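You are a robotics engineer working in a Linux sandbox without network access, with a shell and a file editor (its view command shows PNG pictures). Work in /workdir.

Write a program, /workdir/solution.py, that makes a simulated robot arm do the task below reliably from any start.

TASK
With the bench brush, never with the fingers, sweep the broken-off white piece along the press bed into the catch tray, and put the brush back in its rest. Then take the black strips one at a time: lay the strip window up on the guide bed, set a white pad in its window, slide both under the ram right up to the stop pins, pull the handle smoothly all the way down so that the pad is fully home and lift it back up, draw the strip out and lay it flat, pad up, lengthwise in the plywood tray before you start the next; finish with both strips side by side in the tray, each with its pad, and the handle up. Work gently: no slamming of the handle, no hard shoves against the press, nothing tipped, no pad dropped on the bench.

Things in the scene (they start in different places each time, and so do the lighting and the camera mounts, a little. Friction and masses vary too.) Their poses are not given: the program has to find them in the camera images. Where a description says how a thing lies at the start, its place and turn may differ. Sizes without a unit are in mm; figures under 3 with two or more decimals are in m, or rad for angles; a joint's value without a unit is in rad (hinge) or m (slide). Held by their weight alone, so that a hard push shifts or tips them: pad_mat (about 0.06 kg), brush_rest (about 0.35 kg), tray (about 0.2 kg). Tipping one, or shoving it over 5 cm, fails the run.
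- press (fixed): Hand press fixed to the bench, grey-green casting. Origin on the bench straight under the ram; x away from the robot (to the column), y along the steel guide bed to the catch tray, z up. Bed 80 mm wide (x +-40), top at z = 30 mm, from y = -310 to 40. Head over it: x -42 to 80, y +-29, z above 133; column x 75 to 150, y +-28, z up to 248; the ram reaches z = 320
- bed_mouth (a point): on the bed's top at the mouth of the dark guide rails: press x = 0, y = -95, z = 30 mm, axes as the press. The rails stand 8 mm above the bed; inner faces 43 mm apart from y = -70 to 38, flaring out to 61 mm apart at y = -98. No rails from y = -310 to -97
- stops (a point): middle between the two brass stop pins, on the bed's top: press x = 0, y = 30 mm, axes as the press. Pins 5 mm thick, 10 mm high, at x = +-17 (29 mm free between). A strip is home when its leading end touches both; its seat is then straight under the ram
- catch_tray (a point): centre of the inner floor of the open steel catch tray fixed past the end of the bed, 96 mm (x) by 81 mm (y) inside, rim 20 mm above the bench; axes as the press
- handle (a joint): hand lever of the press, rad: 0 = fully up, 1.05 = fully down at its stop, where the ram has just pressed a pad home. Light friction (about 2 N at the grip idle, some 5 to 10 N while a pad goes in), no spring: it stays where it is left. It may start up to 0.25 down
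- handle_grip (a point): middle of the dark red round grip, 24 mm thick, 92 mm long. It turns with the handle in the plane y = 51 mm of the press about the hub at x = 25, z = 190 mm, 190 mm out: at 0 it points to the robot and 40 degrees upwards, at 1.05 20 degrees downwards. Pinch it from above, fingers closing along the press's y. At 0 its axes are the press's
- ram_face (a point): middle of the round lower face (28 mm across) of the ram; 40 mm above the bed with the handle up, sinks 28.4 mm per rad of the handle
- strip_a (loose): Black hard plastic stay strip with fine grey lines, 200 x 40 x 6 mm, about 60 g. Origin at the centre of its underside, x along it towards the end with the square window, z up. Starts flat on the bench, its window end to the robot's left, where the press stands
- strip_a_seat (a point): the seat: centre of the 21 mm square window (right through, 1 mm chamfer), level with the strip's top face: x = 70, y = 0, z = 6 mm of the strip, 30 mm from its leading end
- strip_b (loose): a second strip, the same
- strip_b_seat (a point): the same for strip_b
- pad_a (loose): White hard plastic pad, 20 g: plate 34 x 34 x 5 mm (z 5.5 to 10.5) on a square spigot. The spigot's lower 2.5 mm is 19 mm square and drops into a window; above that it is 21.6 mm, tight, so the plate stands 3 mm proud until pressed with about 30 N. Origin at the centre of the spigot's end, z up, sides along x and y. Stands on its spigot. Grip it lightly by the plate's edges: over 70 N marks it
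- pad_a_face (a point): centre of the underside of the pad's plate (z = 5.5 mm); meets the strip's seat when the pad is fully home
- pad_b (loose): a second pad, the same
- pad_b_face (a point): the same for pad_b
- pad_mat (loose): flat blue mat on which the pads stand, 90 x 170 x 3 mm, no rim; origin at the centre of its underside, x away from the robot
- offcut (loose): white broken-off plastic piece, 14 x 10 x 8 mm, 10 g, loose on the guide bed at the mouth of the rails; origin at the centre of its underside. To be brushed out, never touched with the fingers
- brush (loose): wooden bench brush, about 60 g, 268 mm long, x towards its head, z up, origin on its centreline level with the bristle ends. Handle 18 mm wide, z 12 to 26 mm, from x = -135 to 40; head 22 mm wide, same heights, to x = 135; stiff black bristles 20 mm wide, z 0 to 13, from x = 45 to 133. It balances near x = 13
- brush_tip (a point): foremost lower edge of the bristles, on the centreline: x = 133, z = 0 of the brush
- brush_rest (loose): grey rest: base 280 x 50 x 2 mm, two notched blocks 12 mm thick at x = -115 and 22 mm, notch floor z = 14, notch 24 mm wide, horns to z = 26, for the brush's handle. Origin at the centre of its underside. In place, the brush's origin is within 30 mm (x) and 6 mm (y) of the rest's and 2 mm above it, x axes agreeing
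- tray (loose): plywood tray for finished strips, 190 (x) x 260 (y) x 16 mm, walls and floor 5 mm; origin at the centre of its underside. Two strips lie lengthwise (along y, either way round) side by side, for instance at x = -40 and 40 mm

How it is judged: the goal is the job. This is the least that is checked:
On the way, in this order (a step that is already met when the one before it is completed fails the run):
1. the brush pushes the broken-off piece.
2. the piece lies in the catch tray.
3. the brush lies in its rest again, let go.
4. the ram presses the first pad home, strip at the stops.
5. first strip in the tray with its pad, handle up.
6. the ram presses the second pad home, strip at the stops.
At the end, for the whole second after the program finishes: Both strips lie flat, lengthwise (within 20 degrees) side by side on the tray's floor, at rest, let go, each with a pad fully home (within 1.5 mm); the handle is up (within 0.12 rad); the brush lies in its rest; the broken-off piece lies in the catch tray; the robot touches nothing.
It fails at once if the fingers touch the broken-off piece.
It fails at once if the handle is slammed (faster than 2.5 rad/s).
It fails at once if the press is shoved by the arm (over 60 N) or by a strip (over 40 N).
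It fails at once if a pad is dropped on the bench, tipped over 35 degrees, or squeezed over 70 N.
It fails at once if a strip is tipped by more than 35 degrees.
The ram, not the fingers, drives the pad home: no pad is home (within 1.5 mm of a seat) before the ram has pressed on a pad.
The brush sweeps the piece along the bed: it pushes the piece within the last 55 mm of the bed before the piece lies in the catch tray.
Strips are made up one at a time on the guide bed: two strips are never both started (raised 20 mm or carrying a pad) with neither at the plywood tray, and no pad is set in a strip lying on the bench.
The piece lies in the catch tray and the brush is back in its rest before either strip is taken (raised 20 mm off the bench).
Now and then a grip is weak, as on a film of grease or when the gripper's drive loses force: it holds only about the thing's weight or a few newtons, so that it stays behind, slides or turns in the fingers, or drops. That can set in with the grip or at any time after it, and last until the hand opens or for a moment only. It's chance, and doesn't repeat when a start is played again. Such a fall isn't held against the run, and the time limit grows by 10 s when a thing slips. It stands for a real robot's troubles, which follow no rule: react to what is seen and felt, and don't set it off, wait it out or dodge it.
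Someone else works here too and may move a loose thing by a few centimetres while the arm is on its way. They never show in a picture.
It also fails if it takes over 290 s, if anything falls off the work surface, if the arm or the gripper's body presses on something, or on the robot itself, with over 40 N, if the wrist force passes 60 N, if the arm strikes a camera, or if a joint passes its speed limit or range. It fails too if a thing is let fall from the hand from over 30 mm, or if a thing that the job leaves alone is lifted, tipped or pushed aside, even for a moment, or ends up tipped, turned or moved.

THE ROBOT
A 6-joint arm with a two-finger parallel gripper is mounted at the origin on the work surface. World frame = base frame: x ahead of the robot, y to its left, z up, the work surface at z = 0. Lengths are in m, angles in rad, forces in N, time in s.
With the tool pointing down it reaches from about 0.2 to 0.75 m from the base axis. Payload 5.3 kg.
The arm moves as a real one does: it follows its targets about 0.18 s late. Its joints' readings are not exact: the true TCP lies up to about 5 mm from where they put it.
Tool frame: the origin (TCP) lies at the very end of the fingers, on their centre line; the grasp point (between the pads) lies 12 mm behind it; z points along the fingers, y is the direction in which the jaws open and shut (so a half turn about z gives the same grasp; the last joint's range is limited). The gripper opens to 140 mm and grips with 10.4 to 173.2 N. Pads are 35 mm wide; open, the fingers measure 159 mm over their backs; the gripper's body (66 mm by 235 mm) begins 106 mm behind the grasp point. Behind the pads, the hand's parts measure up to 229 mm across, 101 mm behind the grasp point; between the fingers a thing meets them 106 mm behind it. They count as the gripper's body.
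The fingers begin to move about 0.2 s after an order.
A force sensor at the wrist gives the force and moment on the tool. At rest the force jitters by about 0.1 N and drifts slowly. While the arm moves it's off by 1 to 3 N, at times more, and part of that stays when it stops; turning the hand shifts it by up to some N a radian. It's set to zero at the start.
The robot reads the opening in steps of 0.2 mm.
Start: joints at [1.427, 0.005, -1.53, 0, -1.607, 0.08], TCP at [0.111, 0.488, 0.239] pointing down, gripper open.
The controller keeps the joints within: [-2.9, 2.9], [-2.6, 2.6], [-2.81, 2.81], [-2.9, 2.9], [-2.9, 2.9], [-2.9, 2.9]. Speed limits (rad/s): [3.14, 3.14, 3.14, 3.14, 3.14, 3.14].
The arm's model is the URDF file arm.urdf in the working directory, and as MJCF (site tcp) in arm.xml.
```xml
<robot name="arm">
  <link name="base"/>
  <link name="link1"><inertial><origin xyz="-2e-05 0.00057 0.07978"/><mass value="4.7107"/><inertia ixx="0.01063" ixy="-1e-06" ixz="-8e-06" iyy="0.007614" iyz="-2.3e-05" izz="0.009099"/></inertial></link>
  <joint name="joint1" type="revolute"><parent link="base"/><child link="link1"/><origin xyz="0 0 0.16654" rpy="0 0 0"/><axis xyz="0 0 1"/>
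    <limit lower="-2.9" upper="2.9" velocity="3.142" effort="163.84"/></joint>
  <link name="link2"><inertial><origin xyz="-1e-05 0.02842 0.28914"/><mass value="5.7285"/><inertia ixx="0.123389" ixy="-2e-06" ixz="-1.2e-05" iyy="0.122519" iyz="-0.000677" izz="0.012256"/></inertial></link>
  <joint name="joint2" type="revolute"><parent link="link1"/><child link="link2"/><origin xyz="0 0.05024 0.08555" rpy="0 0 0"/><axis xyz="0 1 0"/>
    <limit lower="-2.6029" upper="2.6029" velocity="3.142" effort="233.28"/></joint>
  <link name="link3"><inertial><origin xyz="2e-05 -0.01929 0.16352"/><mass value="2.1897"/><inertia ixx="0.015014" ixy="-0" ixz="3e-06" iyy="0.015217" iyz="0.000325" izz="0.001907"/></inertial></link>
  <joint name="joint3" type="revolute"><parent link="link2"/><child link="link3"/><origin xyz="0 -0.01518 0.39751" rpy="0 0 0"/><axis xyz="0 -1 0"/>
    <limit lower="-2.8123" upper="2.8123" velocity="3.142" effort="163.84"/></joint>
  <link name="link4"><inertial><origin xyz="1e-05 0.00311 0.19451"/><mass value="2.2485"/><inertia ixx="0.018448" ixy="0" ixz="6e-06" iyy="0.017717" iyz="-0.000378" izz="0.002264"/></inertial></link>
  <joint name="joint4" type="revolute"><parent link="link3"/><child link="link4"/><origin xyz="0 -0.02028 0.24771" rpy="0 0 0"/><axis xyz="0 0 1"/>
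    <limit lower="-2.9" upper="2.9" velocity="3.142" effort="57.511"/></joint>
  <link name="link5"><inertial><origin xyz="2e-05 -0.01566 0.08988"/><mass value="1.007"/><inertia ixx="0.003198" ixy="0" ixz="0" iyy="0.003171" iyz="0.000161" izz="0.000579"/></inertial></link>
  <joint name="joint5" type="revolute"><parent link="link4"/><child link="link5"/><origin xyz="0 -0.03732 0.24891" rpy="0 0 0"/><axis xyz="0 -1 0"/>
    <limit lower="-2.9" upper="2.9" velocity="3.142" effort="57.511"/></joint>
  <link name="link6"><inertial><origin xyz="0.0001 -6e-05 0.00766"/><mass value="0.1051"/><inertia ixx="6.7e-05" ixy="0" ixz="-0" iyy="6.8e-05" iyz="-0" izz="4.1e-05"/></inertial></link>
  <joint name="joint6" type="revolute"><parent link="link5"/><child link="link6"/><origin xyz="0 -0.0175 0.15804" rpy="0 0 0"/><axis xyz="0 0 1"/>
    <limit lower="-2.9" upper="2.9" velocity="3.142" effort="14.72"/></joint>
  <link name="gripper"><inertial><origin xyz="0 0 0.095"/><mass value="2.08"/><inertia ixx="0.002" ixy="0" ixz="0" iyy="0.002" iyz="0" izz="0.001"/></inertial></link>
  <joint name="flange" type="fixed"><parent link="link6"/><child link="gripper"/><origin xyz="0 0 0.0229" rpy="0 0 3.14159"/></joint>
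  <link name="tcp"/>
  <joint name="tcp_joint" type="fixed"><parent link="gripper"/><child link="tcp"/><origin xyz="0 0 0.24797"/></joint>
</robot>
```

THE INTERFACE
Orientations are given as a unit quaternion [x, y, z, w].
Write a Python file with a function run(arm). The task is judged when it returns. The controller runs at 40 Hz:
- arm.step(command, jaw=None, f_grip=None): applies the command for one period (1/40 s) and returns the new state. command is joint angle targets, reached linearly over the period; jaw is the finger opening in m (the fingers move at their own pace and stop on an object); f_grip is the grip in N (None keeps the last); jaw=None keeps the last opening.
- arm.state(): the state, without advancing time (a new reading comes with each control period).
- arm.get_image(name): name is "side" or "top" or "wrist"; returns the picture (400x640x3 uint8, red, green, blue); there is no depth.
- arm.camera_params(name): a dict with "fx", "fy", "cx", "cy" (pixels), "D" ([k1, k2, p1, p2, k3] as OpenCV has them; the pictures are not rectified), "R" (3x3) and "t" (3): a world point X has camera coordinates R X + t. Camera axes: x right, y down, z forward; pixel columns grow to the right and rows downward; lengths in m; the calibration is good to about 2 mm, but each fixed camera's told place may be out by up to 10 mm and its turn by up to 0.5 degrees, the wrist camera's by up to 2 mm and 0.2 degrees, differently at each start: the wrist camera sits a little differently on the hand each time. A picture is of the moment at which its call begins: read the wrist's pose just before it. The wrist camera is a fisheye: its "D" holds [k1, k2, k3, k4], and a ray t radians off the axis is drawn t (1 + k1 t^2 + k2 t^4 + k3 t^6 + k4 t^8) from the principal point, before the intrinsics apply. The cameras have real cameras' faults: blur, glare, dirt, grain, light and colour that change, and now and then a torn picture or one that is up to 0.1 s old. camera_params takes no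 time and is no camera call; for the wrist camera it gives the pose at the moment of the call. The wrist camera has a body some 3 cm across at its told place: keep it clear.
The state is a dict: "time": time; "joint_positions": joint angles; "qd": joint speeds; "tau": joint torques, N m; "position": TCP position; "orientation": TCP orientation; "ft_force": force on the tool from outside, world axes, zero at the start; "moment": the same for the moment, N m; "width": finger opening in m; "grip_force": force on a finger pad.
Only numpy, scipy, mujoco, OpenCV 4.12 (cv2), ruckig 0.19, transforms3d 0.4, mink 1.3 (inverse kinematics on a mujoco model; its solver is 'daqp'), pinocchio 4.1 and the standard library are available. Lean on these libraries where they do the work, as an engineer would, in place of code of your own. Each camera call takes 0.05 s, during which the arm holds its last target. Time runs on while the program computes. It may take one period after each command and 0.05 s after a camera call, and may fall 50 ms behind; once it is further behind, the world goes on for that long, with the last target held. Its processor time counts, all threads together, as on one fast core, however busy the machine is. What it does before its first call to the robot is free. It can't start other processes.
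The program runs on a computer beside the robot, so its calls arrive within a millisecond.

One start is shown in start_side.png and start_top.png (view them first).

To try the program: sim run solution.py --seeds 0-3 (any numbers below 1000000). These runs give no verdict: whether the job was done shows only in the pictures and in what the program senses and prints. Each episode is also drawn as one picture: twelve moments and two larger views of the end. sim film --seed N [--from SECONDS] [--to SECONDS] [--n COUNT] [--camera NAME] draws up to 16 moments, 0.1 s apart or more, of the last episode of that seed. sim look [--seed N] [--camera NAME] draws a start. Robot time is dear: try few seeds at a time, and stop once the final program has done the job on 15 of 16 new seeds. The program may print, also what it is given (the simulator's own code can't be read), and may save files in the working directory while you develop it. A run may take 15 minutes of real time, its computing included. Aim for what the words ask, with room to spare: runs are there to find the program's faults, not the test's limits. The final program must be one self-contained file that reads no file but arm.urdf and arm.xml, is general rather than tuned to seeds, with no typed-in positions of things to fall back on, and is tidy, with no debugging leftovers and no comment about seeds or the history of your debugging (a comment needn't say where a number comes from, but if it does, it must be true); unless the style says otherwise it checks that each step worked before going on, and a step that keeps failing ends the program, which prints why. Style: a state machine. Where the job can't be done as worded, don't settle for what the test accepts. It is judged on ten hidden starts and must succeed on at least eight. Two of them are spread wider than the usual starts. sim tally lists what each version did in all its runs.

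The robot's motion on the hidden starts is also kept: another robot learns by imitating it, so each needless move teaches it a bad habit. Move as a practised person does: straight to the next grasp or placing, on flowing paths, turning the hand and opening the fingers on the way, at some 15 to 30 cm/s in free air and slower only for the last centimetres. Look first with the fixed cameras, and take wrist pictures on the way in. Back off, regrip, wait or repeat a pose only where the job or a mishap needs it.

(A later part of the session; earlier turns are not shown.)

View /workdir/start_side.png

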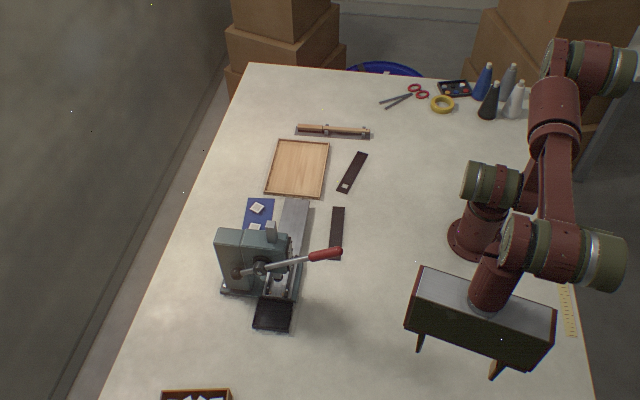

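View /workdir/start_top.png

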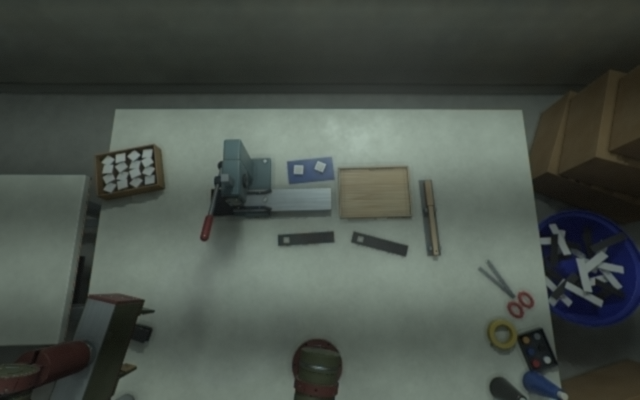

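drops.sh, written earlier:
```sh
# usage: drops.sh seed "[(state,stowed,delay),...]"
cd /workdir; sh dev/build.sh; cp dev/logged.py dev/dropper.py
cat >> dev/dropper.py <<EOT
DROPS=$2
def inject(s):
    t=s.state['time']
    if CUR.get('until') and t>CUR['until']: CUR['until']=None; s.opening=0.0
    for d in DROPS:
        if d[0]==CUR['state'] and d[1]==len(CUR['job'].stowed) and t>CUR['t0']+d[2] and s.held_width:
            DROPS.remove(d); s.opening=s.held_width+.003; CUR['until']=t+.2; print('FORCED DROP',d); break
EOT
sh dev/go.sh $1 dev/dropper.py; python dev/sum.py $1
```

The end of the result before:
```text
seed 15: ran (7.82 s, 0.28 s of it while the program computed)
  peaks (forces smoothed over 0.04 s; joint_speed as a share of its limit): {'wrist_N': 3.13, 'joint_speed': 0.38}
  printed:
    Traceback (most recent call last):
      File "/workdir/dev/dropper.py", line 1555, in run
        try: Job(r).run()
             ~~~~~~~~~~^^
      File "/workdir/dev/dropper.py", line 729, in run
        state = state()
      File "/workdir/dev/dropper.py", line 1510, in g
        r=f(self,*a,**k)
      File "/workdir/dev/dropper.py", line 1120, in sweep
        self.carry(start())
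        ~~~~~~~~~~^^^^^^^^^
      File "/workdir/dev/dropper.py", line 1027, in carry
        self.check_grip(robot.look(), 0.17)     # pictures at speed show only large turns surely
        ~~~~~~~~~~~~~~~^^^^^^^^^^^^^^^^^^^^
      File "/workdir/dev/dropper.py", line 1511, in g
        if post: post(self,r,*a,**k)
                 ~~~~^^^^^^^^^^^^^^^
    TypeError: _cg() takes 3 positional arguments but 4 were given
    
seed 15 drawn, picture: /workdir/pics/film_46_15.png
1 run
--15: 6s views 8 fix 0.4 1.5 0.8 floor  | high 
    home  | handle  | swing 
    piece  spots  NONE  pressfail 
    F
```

```bash
cd /workdir && sed -i 's/def _cg(s,r,v):/def _cg(s,r,v,*a):/' dev/p4_log.py; sh dev/drops.sh 15 "[('sweep',0,1.0),('lay_strip',0,0.8),('bring_pad',0,0.6),('stow',0,1.3),('bring_pad',1,0.85),('pull_handle',1,0.6)]"; wc -l solution.py
```

```text
seed 15: ran (24.3 s, 0.82 s of it while the program computed)
  peaks (forces smoothed over 0.04 s; joint_speed as a share of its limit): {'wrist_N': 3.58, 'joint_speed': 0.38}
  printed:
    6.7 FORCED DROP ('sweep', 0, 1.0)
    7.2 sweep: it slipped from the fingers; trying again.
    11.1 take_brush: the wrist camera gives no steady sight of the place; trying again.
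    14.9 take_brush: the wrist camera gives no steady sight of the place; trying again.
    18.8 take_brush: the wrist camera gives no steady sight of the place; trying again.
    22.9 Stopped: take_brush keeps failing: the wrist camera gives no steady sight of the place.
seed 15 drawn, picture: /workdir/pics/film_47_15.png
1 run
--15: 23s views 53 fix 0.4 1.5 0.8 floor  | high 
    home  | handle  | swing 
    piece  spots  NONE TRAY BRUSH BRUSH BRUSH BRUSH BRUSH BRUSH BRUSH BRUSH TRAY BRUSH BRUSH BRUSH BRUSH BRUSH BRUSH BRUSH BRUSH TRAY BRUSH BRUSH BRUSH BRUSH BRUSH BRUSH BRUSH BRUSH BRUSH TRAY BRUSH BRUSH BRUSH BRUSH BRUSH BRUSH pressfail 
    F 
1492 solution.py
```

```bash
cd /workdir && wc -l dev/p?_*.py; python dev/log.py 15 | awk '$1>6 && $1<13.5' | cut -c1-150 | grep -v view; python dev/mv.py 15:6.9 15:9.0 15:10.0 15:11.0
```

View /workdir/pics/a.png

```text
  315 dev/p1_vision.py
   37 dev/p2_models.py
 1141 dev/p3_job.py
   68 dev/p4_log.py
 1561 total
  6.42     grip None (9.0 0.0 -12.9 y0.00 p17.77) [('(0.5 0.8 -0.1 y-0.00 p18.25)', '1.00')]
  6.67 ** FORCED DROP ('sweep', 0, 1.0)
  6.95     grip None (9.0 0.0 -12.9 y0.00 p17.77) [('(4.5 0.0 -1.4 y0.00 p16.80)', '0.05'), ('(0.0 0.0 -0.0 y-0.00 p24.64)', '0.01'), ('(-0.0 0.1 0.0 
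  7.15 ** sweep: it slipped from the fingers; trying again.
  7.15 == recover
  8.75     find TRAY NONE ['0.53/0.92', '0.55/0.92', '0.53/0.94', '0.53/0.94']
  8.75     find MAT ('(702.8 -11.8 0.0 y-0.18 p-0.00)', 's1.00 v0.20 sc0.12')
  8.75     find REST ('(476.8 -426.6 0.0 y-7.50 p-0.00)', 's1.00 v0.54 sc0.34')
  8.75     find BRUSH ('(503.8 -249.0 4.4 y26.55 p-0.86)', 's0.79 v0.94 sc0.29')
  8.75     find BRUSH ('(503.8 -249.0 4.4 y26.56 p-0.86)', 's0.79 v0.94 sc0.31')
  8.75     find BRUSH NONE ['0.30/0.95', '0.30/0.95', '0.40/0.91', '0.40/0.91']
  8.75 == take_brush
  9.44     find BRUSH NONE ['0.54/0.90', '0.52/0.90', '0.51/0.89', '0.52/0.88']
  9.54     find BRUSH NONE ['0.56/0.84', '0.54/0.84', '0.56/0.83', '0.53/0.83']
  9.72     find BRUSH ('(535.1 -234.0 4.6 y25.70 p-0.57)', 's0.60 v0.81 sc0.01')
  9.82     find BRUSH NONE ['0.54/0.80', '0.57/0.80', '0.58/0.80', '0.55/0.80']
  9.97     find BRUSH ('(533.3 -234.8 4.6 y25.84 p-0.57)', 's0.60 v0.80 sc0.02')
 10.47     find BRUSH ('(536.9 -233.8 4.6 y24.24 p-0.57)', 's0.63 v0.70 sc0.00')
 10.54     find BRUSH NONE ['0.52/0.70', '0.50/0.70', '0.55/0.69', '0.55/0.69']
 10.69     find BRUSH NONE ['0.49/0.57', '0.49/0.57', '0.49/0.57', '0.49/0.57']
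 10.84     find BRUSH NONE ['0.49/0.69', '0.50/0.70', '0.55/0.69', '0.53/0.69']
 10.99     find BRUSH NONE ['0.40/0.56', '0.40/0.56', '0.38/0.56', '0.39/0.56']
 11.12 ** take_brush: the wrist camera gives no steady sight of the place; trying again.
 11.12 == recover
 12.47     find TRAY NONE ['0.48/1.00', '0.50/1.00', '0.45/1.00', '0.45/1.00']
 12.47     find MAT ('(703.6 -12.1 0.0 y-0.46 p-0.00)', 's1.00 v0.23 sc0.16')
 12.47     find REST ('(476.9 -426.9 0.0 y-7.32 p-0.00)', 's0.98 v0.69 sc0.43')
 12.47     find BRUSH ('(506.7 -247.3 4.5 y26.56 p-0.86)', 's0.75 v1.00 sc0.31')
 12.47     find BRUSH ('(506.7 -247.3 4.5 y26.56 p-0.86)', 's0.75 v1.00 sc0.29')
 12.47     find BRUSH ('(496.1 -252.7 4.3 y26.59 p-0.86)', 's0.71 v1.00 sc0.28')
 12.47 == take_brush
 13.13     find BRUSH ('(537.5 -233.4 4.7 y25.40 p-0.57)', 's0.62 v0.89 sc0.02')
```

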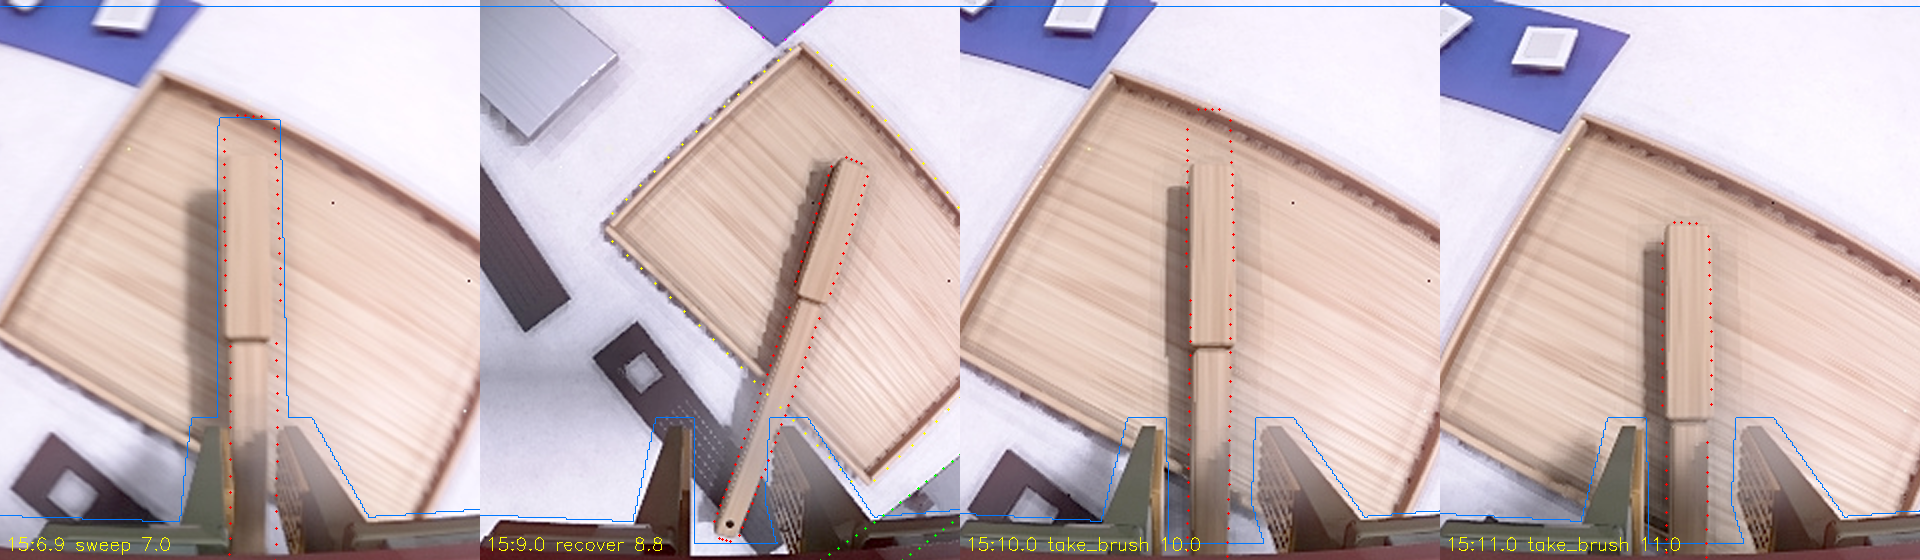

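```bash
cd /workdir && cat > /tmp/t.py <<'EOF'
exec(open('dev/off.py').read())
E=mirrored(outline([(-135, -9), (38, -9)], 25, 0) + outline([(42, -11), (135, -11)], 25, 0), 1)+ 2 * outline([(135, -9), (135, 9)], 25, 0) + outline([(-135, 7), (-135, -7)], 25, 0)
B2=Model('shade',7,E+3*outline([(41,9),(41,-9)],25,1),11)
B3=Model('shade',7,E+3*outline([(41,9),(41,-9)],25,1),0)
for s,g,t0,t1 in(('15',frame(.505,-.248,.0045,.463),8,14),('13',frame(.512,-.3105,.003,.305),11,13)):
  for i,v in enumerate(load(s)['views']):
    if t0<v['t']<t1:
        w=mk(v);o=''
        for m in(BRUSH,B2,B3):
            sc,p=w.search(m,g,.05,turns(20,2.5),.002)[0];f=w.fit(m,w.fit(m,p,ON_PLANE).pose,ON_PLANE,(2,));o+=' | %.2f %s %.2f'%(sc,np.round(between(g,f.pose)[:2,3]*1e3),f.support)
        print(s,i,o)
V=load('15')['views'];v=[v for v in V if abs(v['t']-12.47)<.05][0];w=mk(v)
f=[f for f in v['fits'] if f[0]=='TRAY'][1];a=cv2.resize(v['img'][:280,200:460],None,fx=3,fy=3);c=w.channel('wood');c=cv2.resize(np.uint8(np.clip((c[:280,200:460]-45)*16,0,255)),None,fx=3,fy=3);c=cv2.cvtColor(c,8)
for im in(a,c):
    for u in f[2]: cv2.circle(im,tuple(np.int32((u-(200,0)+.5)*3)),2,(255,0,0),-1)
cv2.imwrite('pics/a.png',np.hstack([a,c])[...,::-1])
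EOF
python /tmp/t.py
```

View /workdir/pics/a.png

```text
15 9  | 0.21 [-1. -0.] 0.75 | 0.15 [-1. -3.] 0.76 | 0.14 [-1. -0.] 0.89
15 10  | 0.09 [-1. -0.] 0.49 | 0.10 [ 0. -1.] 0.65 | 0.09 [-1. -1.] 0.78
15 11  | 0.07 [-2. -1.] 0.47 | 0.09 [ 0. -4.] 0.74 | 0.09 [-1. -1.] 0.79
15 12  | 0.07 [-2. -0.] 0.53 | 0.11 [ 0. -2.] 0.78 | 0.11 [-1. -1.] 0.83
15 13  | 0.07 [-3. -1.] 0.53 | 0.10 [ 0. -1.] 0.80 | 0.10 [-2. -1.] 0.77
15 14  | 0.08 [33. -1.] 0.60 | 0.11 [ 0. -1.] 0.83 | 0.11 [-2. -1.] 0.86
15 15  | 0.04 [-1.  0.] 0.58 | 0.09 [-1. -1.] 0.70 | 0.09 [-1. -1.] 0.76
15 16  | 0.05 [-1. -0.] 0.58 | 0.09 [-1. -1.] 0.79 | 0.08 [-1. -1.] 0.87
15 17  | 0.04 [-2.  0.] 0.56 | 0.09 [-1. -1.] 0.89 | 0.09 [-1. -1.] 0.84
15 18  | 0.05 [-2.  0.] 0.58 | 0.09 [-1. -1.] 0.88 | 0.09 [-1. -1.] 0.85
15 19  | 0.04 [36. -2.] 0.44 | 0.09 [-1. -1.] 0.87 | 0.09 [-1. -1.] 0.89
15 20  | 0.22 [ 3. -0.] 0.75 | 0.15 [-1. -1.] 0.75 | 0.15 [-1. -1.] 0.72
15 21  | 0.09 [-1. -0.] 0.62 | 0.10 [ 0. -3.] 0.73 | 0.11 [-1. -1.] 0.79
15 22  | 0.04 [-1.  0.] 0.50 | 0.10 [-1. -1.] 0.71 | 0.09 [-1. -0.] 0.80
15 23  | 0.04 [37. -0.] 0.45 | 0.09 [-1. -1.] 0.78 | 0.09 [-1. -1.] 0.74
15 24  | 0.05 [-2.  0.] 0.53 | 0.09 [-1. -1.] 0.86 | 0.09 [-1. -0.] 0.86
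13 9  | 0.41 [ 7. -0.] 0.88 | 0.19 [2. 2.] 0.79 | 0.19 [2. 2.] 0.76
13 10  | 0.25 [5. 0.] 0.79 | 0.14 [3. 1.] 0.76 | 0.14 [-14. -16.] 0.70
13 11  | 0.19 [ 3. -0.] 0.74 | 0.13 [3. 1.] 0.78 | 0.13 [1. 1.] 0.77
13 12  | 0.21 [ 3. -0.] 0.74 | 0.14 [3. 1.] 0.81 | 0.15 [1. 1.] 0.75
```

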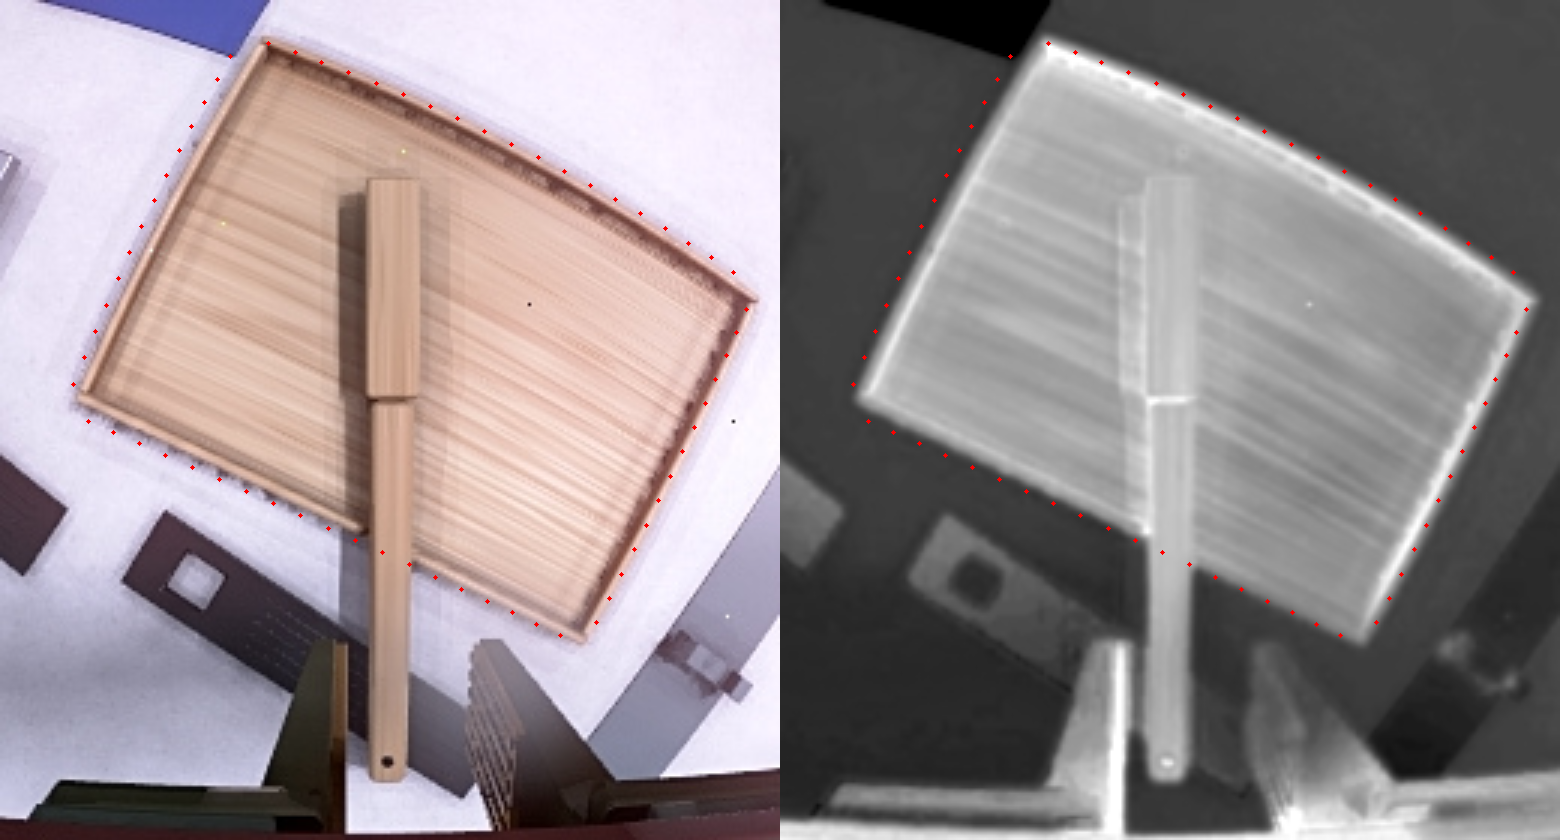

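```bash
cd /workdir && cat > /tmp/e.py <<'EOF'
import sys;sys.path.insert(0,'/workdir/dev');from ed import edit
edit('p2_models.py',('BRUSH = Model','BED_RIM ='),'''BRUSH_RIM = (mirrored(outline([(-135, -9), (38, -9)], 25, 1) + outline([(42, -11), (135, -11)], 25, 1), 1)
             + 2 * outline([(135, -9), (135, 9)], 25, 1) + outline([(-135, 7), (-135, -7)], 25, 1))
BRUSH_NECK = outline([(41, 9), (41, -9)], 25, 1)
BRUSH = Model("wood", 7, BRUSH_RIM, 11)
BRUSH_ON_WOOD = Model("shade", 7, [(start, end, 0) for start, end, _ in BRUSH_RIM] + 3 * BRUSH_NECK, 11)
''','rectangle(95, 130, 16, 1)','rectangle(94.5, 129.5, 16, 1)')
edit('p3_job.py',('        least_seen = 0.6','    def locate(self'),'''        least_seen = 0.6 if thing.model is PAD else 0.2
        freedom = (0.01, 0.01, 3 * MM, 0.1, 0, 0) if thing is self.tray else ON_PLANE   # the tray is wide: its scale tells
        if not view.fisheye:
            models = [(thing.model, 0.6)]
        elif thing is self.brush:
            models = [(BRUSH, 0.75), (BRUSH_ON_WOOD, 0.6)]
        else:
            models = [(thing.model, 0.6), (thing.model.either_way(), 0.6)]

        def fitted(model, pose):
            fit = view.fit(model, self.settle(thing, pose), freedom)
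            fit = view.fit(model, self.settle(thing, fit.pose), freedom, (2, 2) if freedom[2] else (2,))
            return fit._replace(pose=level(fit.pose, self.floor)) if freedom[2] else fit

        for model, enough in models:
            for score, pose in view.search(model, guess, reach, angles, cell, 1 + len(twins), 0.03):
                if score < (0.0 if view.fisheye else 0.3) or any(gap(pose, twin.pose) < 0.025 for twin in twins):
                    continue
                fit = fitted(model, pose)
                if fit.support < 0.85 and view.fisheye:     # it may have caught a shadow's edge
                    others = [guess, fit.pose @ frame(y=3 * MM), fit.pose @ frame(y=-3 * MM)]
                    fit = max(fit, *(fitted(model, other) for other in others),
                              key=lambda rival: rival.support * min(rival.seen / (fit.seen + 1e-6), 1.0))
                if fit.support > enough and fit.seen > least_seen:
                    return fit
        return None

''')
EOF
python /tmp/e.py; sh dev/drops.sh 15 "[('sweep',0,1.0),('lay_strip',0,0.8),('bring_pad',0,0.6),('stow',0,1.3),('bring_pad',1,0.85),('pull_handle',1,0.6)]"
```

```text
seed 15: ran (50.72 s, 0.99 s of it while the program computed)
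  peaks (forces smoothed over 0.04 s; joint_speed as a share of its limit): {'wrist_N': 30.65, 'joint_speed': 0.38}
  printed:
    6.7 FORCED DROP ('sweep', 0, 1.0)
    7.2 sweep: it slipped from the fingers; trying again.
    31.7 FORCED DROP ('lay_strip', 0, 0.8)
    32.2 lay_strip: it slipped from the fingers; trying again.
    35.3 take_strip: the hand bumped into something; trying again.
    39.7 take_strip: the fingers closed to 24 mm, not 40 mm; trying again.
    44.5 take_strip: the fingers closed to 25 mm, not 40 mm; trying again.
    49.3 Stopped: take_strip keeps failing: the fingers closed to 23 mm, not 40 mm.
seed 15 drawn, picture: /workdir/pics/film_48_15.png
1 run
--15: 49s views 43 fix 0.4 1.5 0.8 floor -1.88 3.76 4.09 4.09 4.06 | high -0.65 0.12 -0.15
    home  | handle  | swing 
    piece [  1. -85.] [  1. -85.] spots 0.52 NONE REST REST TRAY REST TRAY REST pressfail 
    F take_brush 15 recover 26 return_brush 11 take_strip 32
    weak ['35.5:take_strip:9']
```

```bash
cd /workdir && python dev/log.py 15 | awk '$1>30 && $1<41' | cut -c1-150 | grep -v view; python dev/mv.py 15:33.8 15:34.5 15:37.0 15:37.8
```

View /workdir/pics/a.png

```text
 30.34     feel True (416.4 -258.5 -1.9 y81.30 p0.02) err [-0.  -0.1]
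 30.34     floor -1.88
 30.82     held (0.2 0.0 -1.9 y0.00 p-0.03) w 39.4
 30.82 == lay_strip
 31.62     grip None (0.2 0.0 -1.9 y0.00 p-0.03) [('(0.0 0.0 0.0 y0.00 p-0.17)', '0.88')]
 31.69 ** FORCED DROP ('lay_strip', 0, 0.8)
 32.14     grip None (0.2 0.0 -1.9 y0.00 p-0.03) [('(1.6 -0.0 0.0 y-0.00 p-0.05)', '0.10'), ('(0.4 0.0 -0.0 y0.00 p6.85)', '0.10'), ('(-0.0 0.1 0.0 y-
 32.22 ** lay_strip: it slipped from the fingers; trying again.
 32.22 == recover
 33.87     find TRAY ('(571.7 -233.9 -1.9 y-1.60 p0.00)', 's0.97 v0.52 sc0.20')
 33.87     find MAT ('(702.8 -11.5 -1.9 y-0.19 p-0.00)', 's1.00 v1.00 sc0.62')
 33.87     find REST NONE ['0.00/0.00', '0.00/0.00', '0.00/0.00', '0.00/0.00']
 33.87     find STRIP ('(460.9 -130.9 -1.9 y80.58 p-0.00)', 's0.83 v0.84 sc0.56')
 33.87     find STRIP ('(460.9 -130.9 -1.9 y80.58 p-0.00)', 's0.83 v0.84 sc0.51')
 33.87     find STRIP ('(460.9 -130.9 -1.9 y80.58 p-0.00)', 's0.83 v0.84 sc0.43')
 33.87 == take_strip
 34.62     find STRIP ('(461.3 -130.8 -1.9 y80.87 p-0.00)', 's0.81 v0.82 sc0.36')
 35.30     feel True (461.1 -129.9 3.8 y80.89 p-0.06) err [-0.3  0.9]
 35.30     floor 3.76
 35.33 ** take_strip: the hand bumped into something; trying again.
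 35.73 == recover
 37.23     find TRAY ('(573.6 -235.2 3.8 y-1.24 p0.00)', 's0.64 v0.70 sc0.29')
 37.23     find MAT ('(699.7 -11.6 3.8 y-0.18 p-0.00)', 's0.82 v1.00 sc0.58')
 37.23     find REST NONE ['0.00/0.00', '0.00/0.00', '0.00/0.00', '0.00/0.00']
 37.23     find STRIP ('(461.8 -130.8 3.8 y80.52 p-0.00)', 's0.86 v1.00 sc0.57')
 37.23     find STRIP ('(461.8 -130.8 3.8 y80.52 p-0.00)', 's0.86 v1.00 sc0.51')
 37.23     find STRIP ('(461.8 -130.8 3.8 y80.52 p-0.00)', 's0.86 v1.00 sc0.43')
 37.23 == take_strip
 38.03     find STRIP ('(461.2 -130.8 3.8 y80.80 p-0.00)', 's0.93 v0.84 sc0.39')
 39.16     feel True (461.3 -130.7 4.1 y80.79 p-0.01) err [0.1 0.1]
 39.16     floor 4.09
 39.73 ** take_strip: the fingers closed to 24 mm, not 40 mm; trying again.
 40.13 == recover
```

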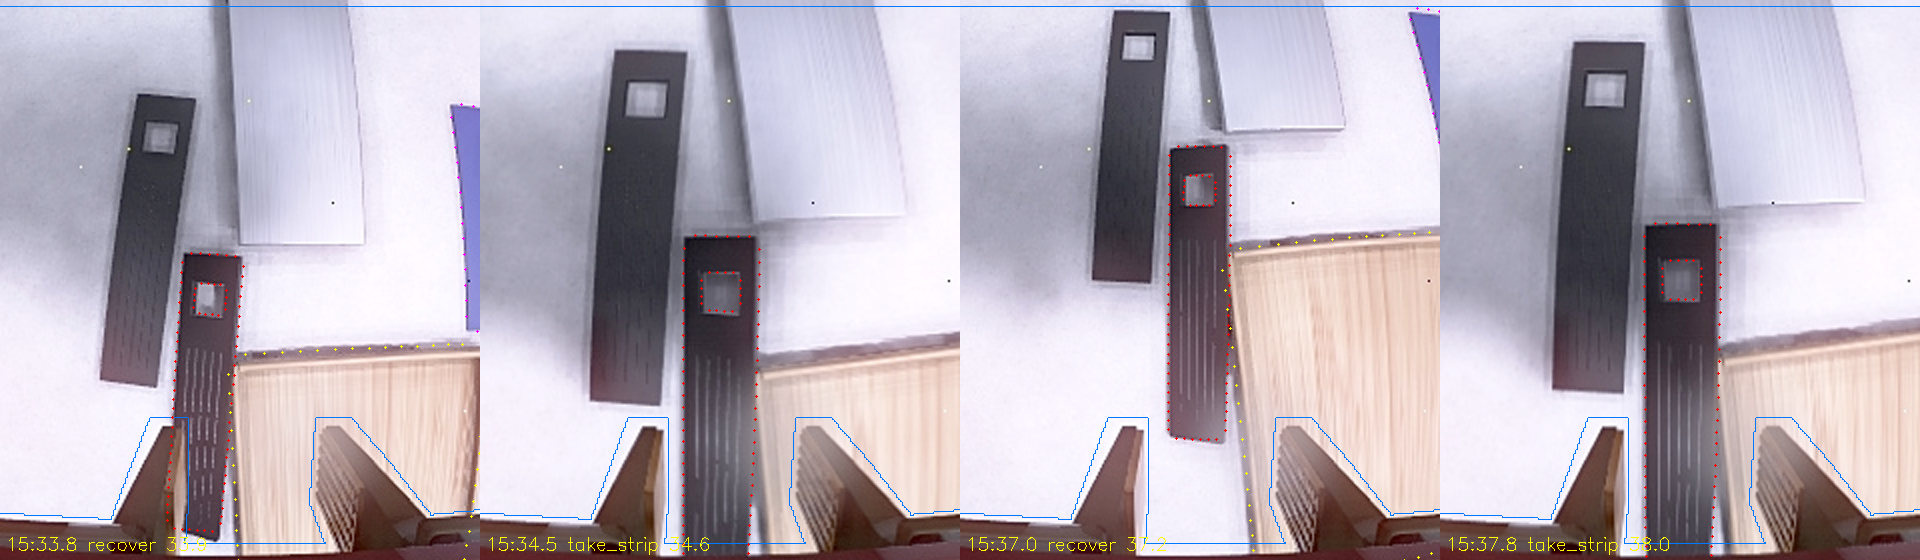

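```bash
cd /workdir && cat > /tmp/e.py <<'EOF'
import sys;sys.path.insert(0,'/workdir/dev');from ed import edit
edit('p3_job.py',
'''        places = [STRIP_TAIL] if self.stage == "loaded" else np.linspace(0, STRIP_TAIL, 6)
''','''        places = [STRIP_TAIL] if self.stage == "loaded" else list(np.linspace(0, STRIP_TAIL, 6))
        if self.astray and self.stage != "loaded":
            places += [0.015, 0.030, 0.045, 0.060]
''',
('        flat = abs(pitch_of(hand))','        self.take(15 if'),'''        on_bench = hand[2, 3] < self.floor + 2 * MM
        if self.astray:
            early, extra = 0.012, 3 * MM
        elif on_bench:          # the fingertips feel for the bench, whose height the joints read inexactly
            early, extra = 3 * MM, 7 * MM
        else:
            early, extra = 1.5 * MM, -0.4 * MM
        robot.go(raised(hand, early), NEAR)
        if robot.feel(DOWN, early + extra):
            if on_bench and not self.astray:
                self.set_floor(robot.goal[2])
            robot.go(raised(robot.goal_frame, STRIP_GRASP_HEIGHT), NEAR)
''',
'''                rooms.append(clearance(thing.pose @ grasp, width, self.others(thing)))
''','''                rooms.append(min(clearance(thing.pose @ grasp, jaws, self.others(thing))
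                                 for jaws in (width, thing.width + 6 * MM)))
''',
'self.astray = thing in self.strips\n','self.astray = thing in self.strips and not self.lies_true(thing)\n',
'    def set_floor(','''    def lies_true(self, strip):
        """Whether a strip lies flat and lengthwise on the bed."""
        offset = between(self.press.pose @ STRIP_LAID, strip.pose)
        return abs(offset[1, 3]) < 0.010 and abs(offset[2, 3]) < MM and abs(heading(offset)) < 0.1

    def set_floor(''')
EOF
python /tmp/e.py; sh dev/drops.sh 15 "[('lay_strip',0,0.8),('bring_pad',0,0.6),('stow',0,1.3),('bring_pad',1,0.85),('pull_handle',1,0.6)]"
```

```text
seed 15: ran (43.02 s, 1.57 s of it while the program computed)
  peaks (forces smoothed over 0.04 s; joint_speed as a share of its limit): {'wrist_N': 36.82, 'joint_speed': 0.38}
  printed:
    19.7 FORCED DROP ('lay_strip', 0, 0.8)
    20.2 lay_strip: it slipped from the fingers; trying again.
    24.7 take_strip: the fingers closed to 11 mm, not 40 mm; trying again.
    30.5 take_strip: the hand bumped into something; trying again.
    35.2 take_strip: the wrist camera gives no steady sight of the place; trying again.
    41.6 Stopped: take_strip keeps failing: the hand bumped into something.
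seed 15 drawn, picture: /workdir/pics/film_49_15.png
1 run
--15: 42s views 43 fix 0.4 1.5 0.8 floor -1.86 | high 0.08 -0.11
    home  | handle  | swing 
    piece [  1. -85.] [  1. -85.] spots 0.54 NONE REST REST REST STRIP STRIP STRIP STRIP STRIP STRIP STRIP REST STRIP STRIP STRIP REST STRIP STRIP STRIP STRIP STRIP STRIP STRIP STRIP STRIP pressfail 
    F return_brush 8 take_strip 38 recover 32
```

```bash
cd /workdir && python dev/log.py 15 | awk '$1>20 && $1<42' | cut -c1-150 | grep -v view; python dev/mv.py 15:21.9 15:22.8 15:27.0 15:28 15:32.5 15:33.5 15:37.0 15:39; python dev/tk.py 15 23.2 25.2 3
```

View /workdir/pics/a.png

```text
 20.18     grip None (0.6 0.0 -2.0 y0.00 p-0.05) [('(4.2 0.0 0.0 y-0.00 p-0.01)', '0.08'), ('(0.1 0.1 -0.0 y-0.00 p6.84)', '0.08'), ('(0.0 0.1 -0.0 y0
 20.25 ** lay_strip: it slipped from the fingers; trying again.
 20.25 == recover
 21.90     find TRAY ('(572.3 -233.1 -1.9 y-1.00 p0.00)', 's0.97 v0.52 sc0.20')
 21.90     find MAT ('(702.7 -11.5 -1.9 y-0.21 p-0.00)', 's1.00 v1.00 sc0.63')
 21.90     find REST NONE ['0.00/0.00', '0.00/0.00', '0.00/0.00', '0.00/0.00']
 21.90     find STRIP ('(460.3 -131.1 -1.9 y80.10 p-0.00)', 's0.81 v0.83 sc0.56')
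 21.90     find STRIP ('(460.3 -131.1 -1.9 y80.10 p-0.00)', 's0.81 v0.83 sc0.52')
 21.90     find STRIP ('(460.3 -131.1 -1.9 y80.10 p-0.00)', 's0.81 v0.83 sc0.42')
 21.90 == take_strip
 22.67     find STRIP ('(460.8 -131.0 -1.9 y80.43 p-0.00)', 's0.84 v0.84 sc0.37')
 24.09     feel True (460.7 -131.5 4.1 y80.44 p0.05) err [-0.  -0.4]
 24.74 ** take_strip: the fingers closed to 11 mm, not 40 mm; trying again.
 24.74 == recover
 26.49     find TRAY ('(538.6 -244.6 -1.9 y-9.79 p0.00)', 's1.00 v0.67 sc0.29')
 26.49     find MAT ('(703.2 -11.8 -1.9 y-0.14 p-0.00)', 's1.00 v1.00 sc0.62')
 26.49     find REST NONE ['0.00/0.00', '0.00/0.00', '0.00/0.00', '0.00/0.00']
 26.49     find STRIP ('(425.0 -60.6 4.1 y77.15 p-0.00)', 's0.61 v1.00 sc0.34')
 26.49     find STRIP ('(438.8 0.2 4.1 y77.14 p-0.00)', 's0.73 v0.85 sc0.53')
 26.49     find STRIP ('(438.8 0.2 4.1 y77.14 p-0.00)', 's0.73 v0.85 sc0.48')
 26.49 == take_strip
 27.78     find STRIP ('(435.9 1.1 4.1 y77.20 p-0.00)', 's0.69 v0.84 sc0.24')
 30.13     feel False (435.9 1.4 2.2 y77.17 p-0.03) err [-0.   0.3]
 30.53 ** take_strip: the hand bumped into something; trying again.
 30.93 == recover
 32.71     find TRAY ('(535.5 -245.8 -1.9 y-8.38 p0.00)', 's0.68 v0.34 sc0.13')
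 32.71     find MAT ('(701.5 -11.9 -1.9 y-0.14 p-0.00)', 's1.00 v1.00 sc0.63')
 32.71     find REST NONE ['0.00/0.00', '0.00/0.00', '0.00/0.00', '0.00/0.00']
 32.71     find STRIP ('(440.1 0.3 4.1 y77.23 p-0.00)', 's0.64 v1.00 sc0.33')
 32.71     find STRIP ('(440.1 0.3 4.1 y77.23 p-0.00)', 's0.64 v1.00 sc0.32')
 32.71     find STRIP ('(440.1 0.3 4.1 y77.23 p-0.00)', 's0.64 v1.00 sc0.25')
 32.71 == take_strip
 33.65     find STRIP NONE ['0.48/1.00', '0.48/1.00', '0.48/1.00', '0.48/1.00']
 33.83     find STRIP NONE ['0.56/0.84', '0.56/0.84', '0.56/0.84', '0.56/0.84']
 34.00     find STRIP NONE ['0.54/0.82', '0.52/0.82', '0.52/0.82', '0.52/0.82']
 34.15     find STRIP ('(443.4 20.8 4.1 y76.46 p-0.00)', 's0.60 v0.82 sc0.18')
 34.23     find STRIP ('(443.5 20.8 4.1 y76.44 p-0.00)', 's0.60 v0.82 sc0.19')
 34.65     find STRIP NONE ['0.52/0.78', '0.52/0.78', '0.52/0.78', '0.52/0.78']
 34.80     find STRIP NONE ['0.52/0.76', '0.52/0.76', '0.52/0.76', '0.52/0.76']
 34.95     find STRIP NONE ['0.53/0.76', '0.53/0.76', '0.53/0.76', '0.53/0.76']
 35.10     find STRIP NONE ['0.54/0.76', '0.54/0.76', '0.54/0.76', '0.54/0.76']
 35.23 ** take_strip: the wrist camera gives no steady sight of the place; trying again.
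 35.23 == recover
 36.58     find TRAY ('(543.4 -247.7 -1.9 y-9.22 p0.00)', 's0.76 v0.27 sc0.11')
 36.58     find MAT ('(701.3 -12.0 -1.9 y-0.13 p-0.00)', 's1.00 v1.00 sc0.64')
 36.58     find REST NONE ['0.00/0.00', '0.00/0.00', '0.00/0.00', '0.00/0.00']
 36.58     find STRIP NONE ['0.56/0.98', '0.55/0.98', '0.57/0.98', '0.55/0.98']
 36.58     find STRIP NONE ['0.55/0.98', '0.55/0.98', '0.57/0.98', '0.55/0.98']
 36.58     find STRIP NONE ['0.55/0.98', '0.55/0.98', '0.57/0.98', '0.55/0.98']
 36.58     find TRAY ('(535.1 -246.4 -1.9 y-8.58 p0.00)', 's0.74 v0.30 sc0.13')
 36.58     find MAT ('(701.3 -12.0 -1.9 y-0.14 p-0.00)', 's1.00 v1.00 sc0.64')
 36.58     find REST NONE ['0.00/0.00', '0.00/0.00', '0.00/0.00', '0.00/0.00']
 36.58     find STRIP NONE ['0.56/1.00', '0.56/1.00', '0.55/1.00', '0.56/1.00']
 36.58     find STRIP NONE ['0.56/1.00', '0.56/1.00', '0.55/1.00', '0.56/1.00']
 36.58     find STRIP NONE ['0.56/1.00', '0.56/1.00', '0.55/1.00', '0.56/1.00']
 36.58     find STRIP NONE []
 36.58     find STRIP NONE []
 36.58     find STRIP NONE []
 36.58     find STRIP NONE []
 36.58     find STRIP NONE []
 36.58     find STRIP ('(429.3 -10.8 4.1 y77.38 p-0.00)', 's1.00 v1.00 sc0.51')
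 36.58 == take_strip
 37.98     find STRIP ('(424.7 -57.9 4.1 y76.01 p-0.00)', 's0.61 v0.69 sc0.22')
 38.08     find STRIP NONE ['0.51/0.67', '0.55/0.67', '0.59/0.67', '0.58/0.67']
 38.25     find STRIP ('(424.2 -58.4 4.1 y76.29 p-0.00)', 's0.64 v0.63 sc0.18')
 38.85     find STRIP ('(426.1 -59.2 4.1 y77.12 p-0.00)', 's0.66 v0.76 sc0.42')
 41.20     feel False (426.1 -59.2 2.3 y77.14 p0.00) err [0. 0.]
 41.58 ** Stopped: take_strip keeps failing: the hand bumped into something.
23.22 take_str [ 460.8 -131.0   10.8] [80.4  0.0] err [-0.3  1.3  3.6] F [-0.1  0.9 -1.2] w 56.1 g 0.0
23.29 take_str [ 460.8 -131.0    9.8] [80.4  0.0] err [-0.4  1.1  0.8] F [ 0.1  0.2 -1.1] w 56.1 g 0.1
23.37 take_str [ 460.8 -131.0    9.2] [80.4  0.0] err [-0.2  0.6  0.1] F [-0.2  0.3 -0.4] w 56.1 g 0.0
23.44 take_str [ 460.8 -131.0    8.6] [80.4  0.0] err [ 0.1 -0.1  0.4] F [-0.2  0.0 -0.0] w 56.1 g 0.0
23.52 take_str [ 460.8 -131.0    8.0] [80.4  0.0] err [ 0.2 -0.5  0.7] F [-0.0  0.0  0.1] w 56.1 g 0.0
23.59 take_str [ 460.8 -131.0    7.4] [80.4  0.0] err [ 0.1 -0.5  0.8] F [-0.0 -0.2  0.3] w 56.1 g 0.0
23.67 take_str [ 460.8 -131.0    6.8] [80.4  0.0] err [-0.0 -0.4  0.8] F [-0.3 -0.1  0.2] w 56.1 g 0.0
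23.74 take_str [ 460.8 -131.0    6.2] [80.4  0.0] err [-0.1 -0.4  0.7] F [-0.1 -0.1  0.5] w 56.1 g 0.0
23.82 take_str [ 460.8 -131.0    5.6] [80.4  0.0] err [-0.1 -0.4  0.6] F [-0.1  0.0  0.1] w 56.1 g 0.0
23.89 take_str [ 460.8 -131.0    5.0] [80.4  0.0] err [-0.1 -0.4  0.6] F [-0.1  0.1  0.1] w 56.1 g 0.0
23.97 take_str [ 460.8 -131.0    4.4] [80.4  0.0] err [-0.0 -0.5  0.7] F [-0.1  0.3  0.2] w 56.1 g 0.0
24.04 take_str [ 460.8 -131.0    3.8] [80.4  0.0] err [-0.0 -0.5  0.7] F [-0.1  0.0 -0.0] w 56.1 g 0.0
24.12 take_str [ 460.7 -131.5    4.2] [80.4  0.0] err [ 0.0 -0.0 -0.1] F [-0.6  0.3  6.6] w 56.1 g 3.3
24.19 take_str [ 460.7 -131.5    4.8] [80.4  0.0] err [-0.0 -0.0 -0.7] F [-0.7  0.4  6.7] w 56.1 g 3.2
24.27 take_str [ 460.7 -131.5    4.9] [80.4  0.0] err [-0.0 -0.1 -0.8] F [-0.3  3.6  6.1] w 56.1 g 3.0
24.34 take_str [ 460.7 -131.5    4.9] [80.4  0.0] err [-0.1 -0.5 -0.8] F [0.0 2.5 4.8] w 56.1 g 2.3
24.42 take_str [ 460.7 -131.5    4.9] [80.4  0.0] err [-0.1 -1.3 -0.6] F [ 0.8 -0.1 -0.8] w 53.9 g 0.3
24.49 take_str [ 460.7 -131.5    4.9] [80.4  0.0] err [-0.4 -2.0  0.5] F [ 0.0 -0.5  0.8] w 37.4 g 2.0
24.57 take_str [ 460.7 -131.5    4.9] [80.4  0.0] err [-0.3 -2.1  1.4] F [-2.5  2.9  4.4] w 16.4 g 31.1
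24.64 take_str [ 460.7 -131.5    4.9] [80.4  0.0] err [-0.5 -2.2  1.7] F [-4.6 -2.6 -1.5] w 11.2 g 39.5
24.72 take_str [ 460.7 -131.5    4.9] [80.4  0.0] err [-0.2 -2.3  1.9] F [ 0.3  0.8 -1.9] w 10.7 g 39.9
24.79 recover [ 460.7 -131.5    4.9] [80.4  0.0] err [-0.2 -2.3  2.1] F [-0.3 -0.4 -1.2] w 10.7 g 39.9
24.87 recover [ 460.7 -131.5    4.9] [80.4  0.0] err [-0.1 -2.3  2.1] F [-0.2 -0.2 -1.3] w 10.7 g 39.9
24.94 recover [ 460.7 -131.5    4.9] [80.4  0.0] err [-0.1 -1.7  2.0] F [-0.1 -0.9 -0.9] w 10.7 g 39.9
25.02 recover [ 460.7 -131.5    5.0] [80.4  0.0] err [ 0.0 -0.7  1.9] F [ 0.3  0.2 -0.0] w 22.8 g 0.0
25.09 recover [ 460.7 -131.5    6.1] [80.4  0.0] err [ 0.1 -0.4  0.7] F [0.2 0.1 0.2] w 43.1 g 0.0
25.17 recover [ 460.7 -131.5   11.1] [80.4  0.0] err [ 0.1 -0.4 -4.3] F [ 0.4  0.0 -1.0] w 53.4 g 0.0
```

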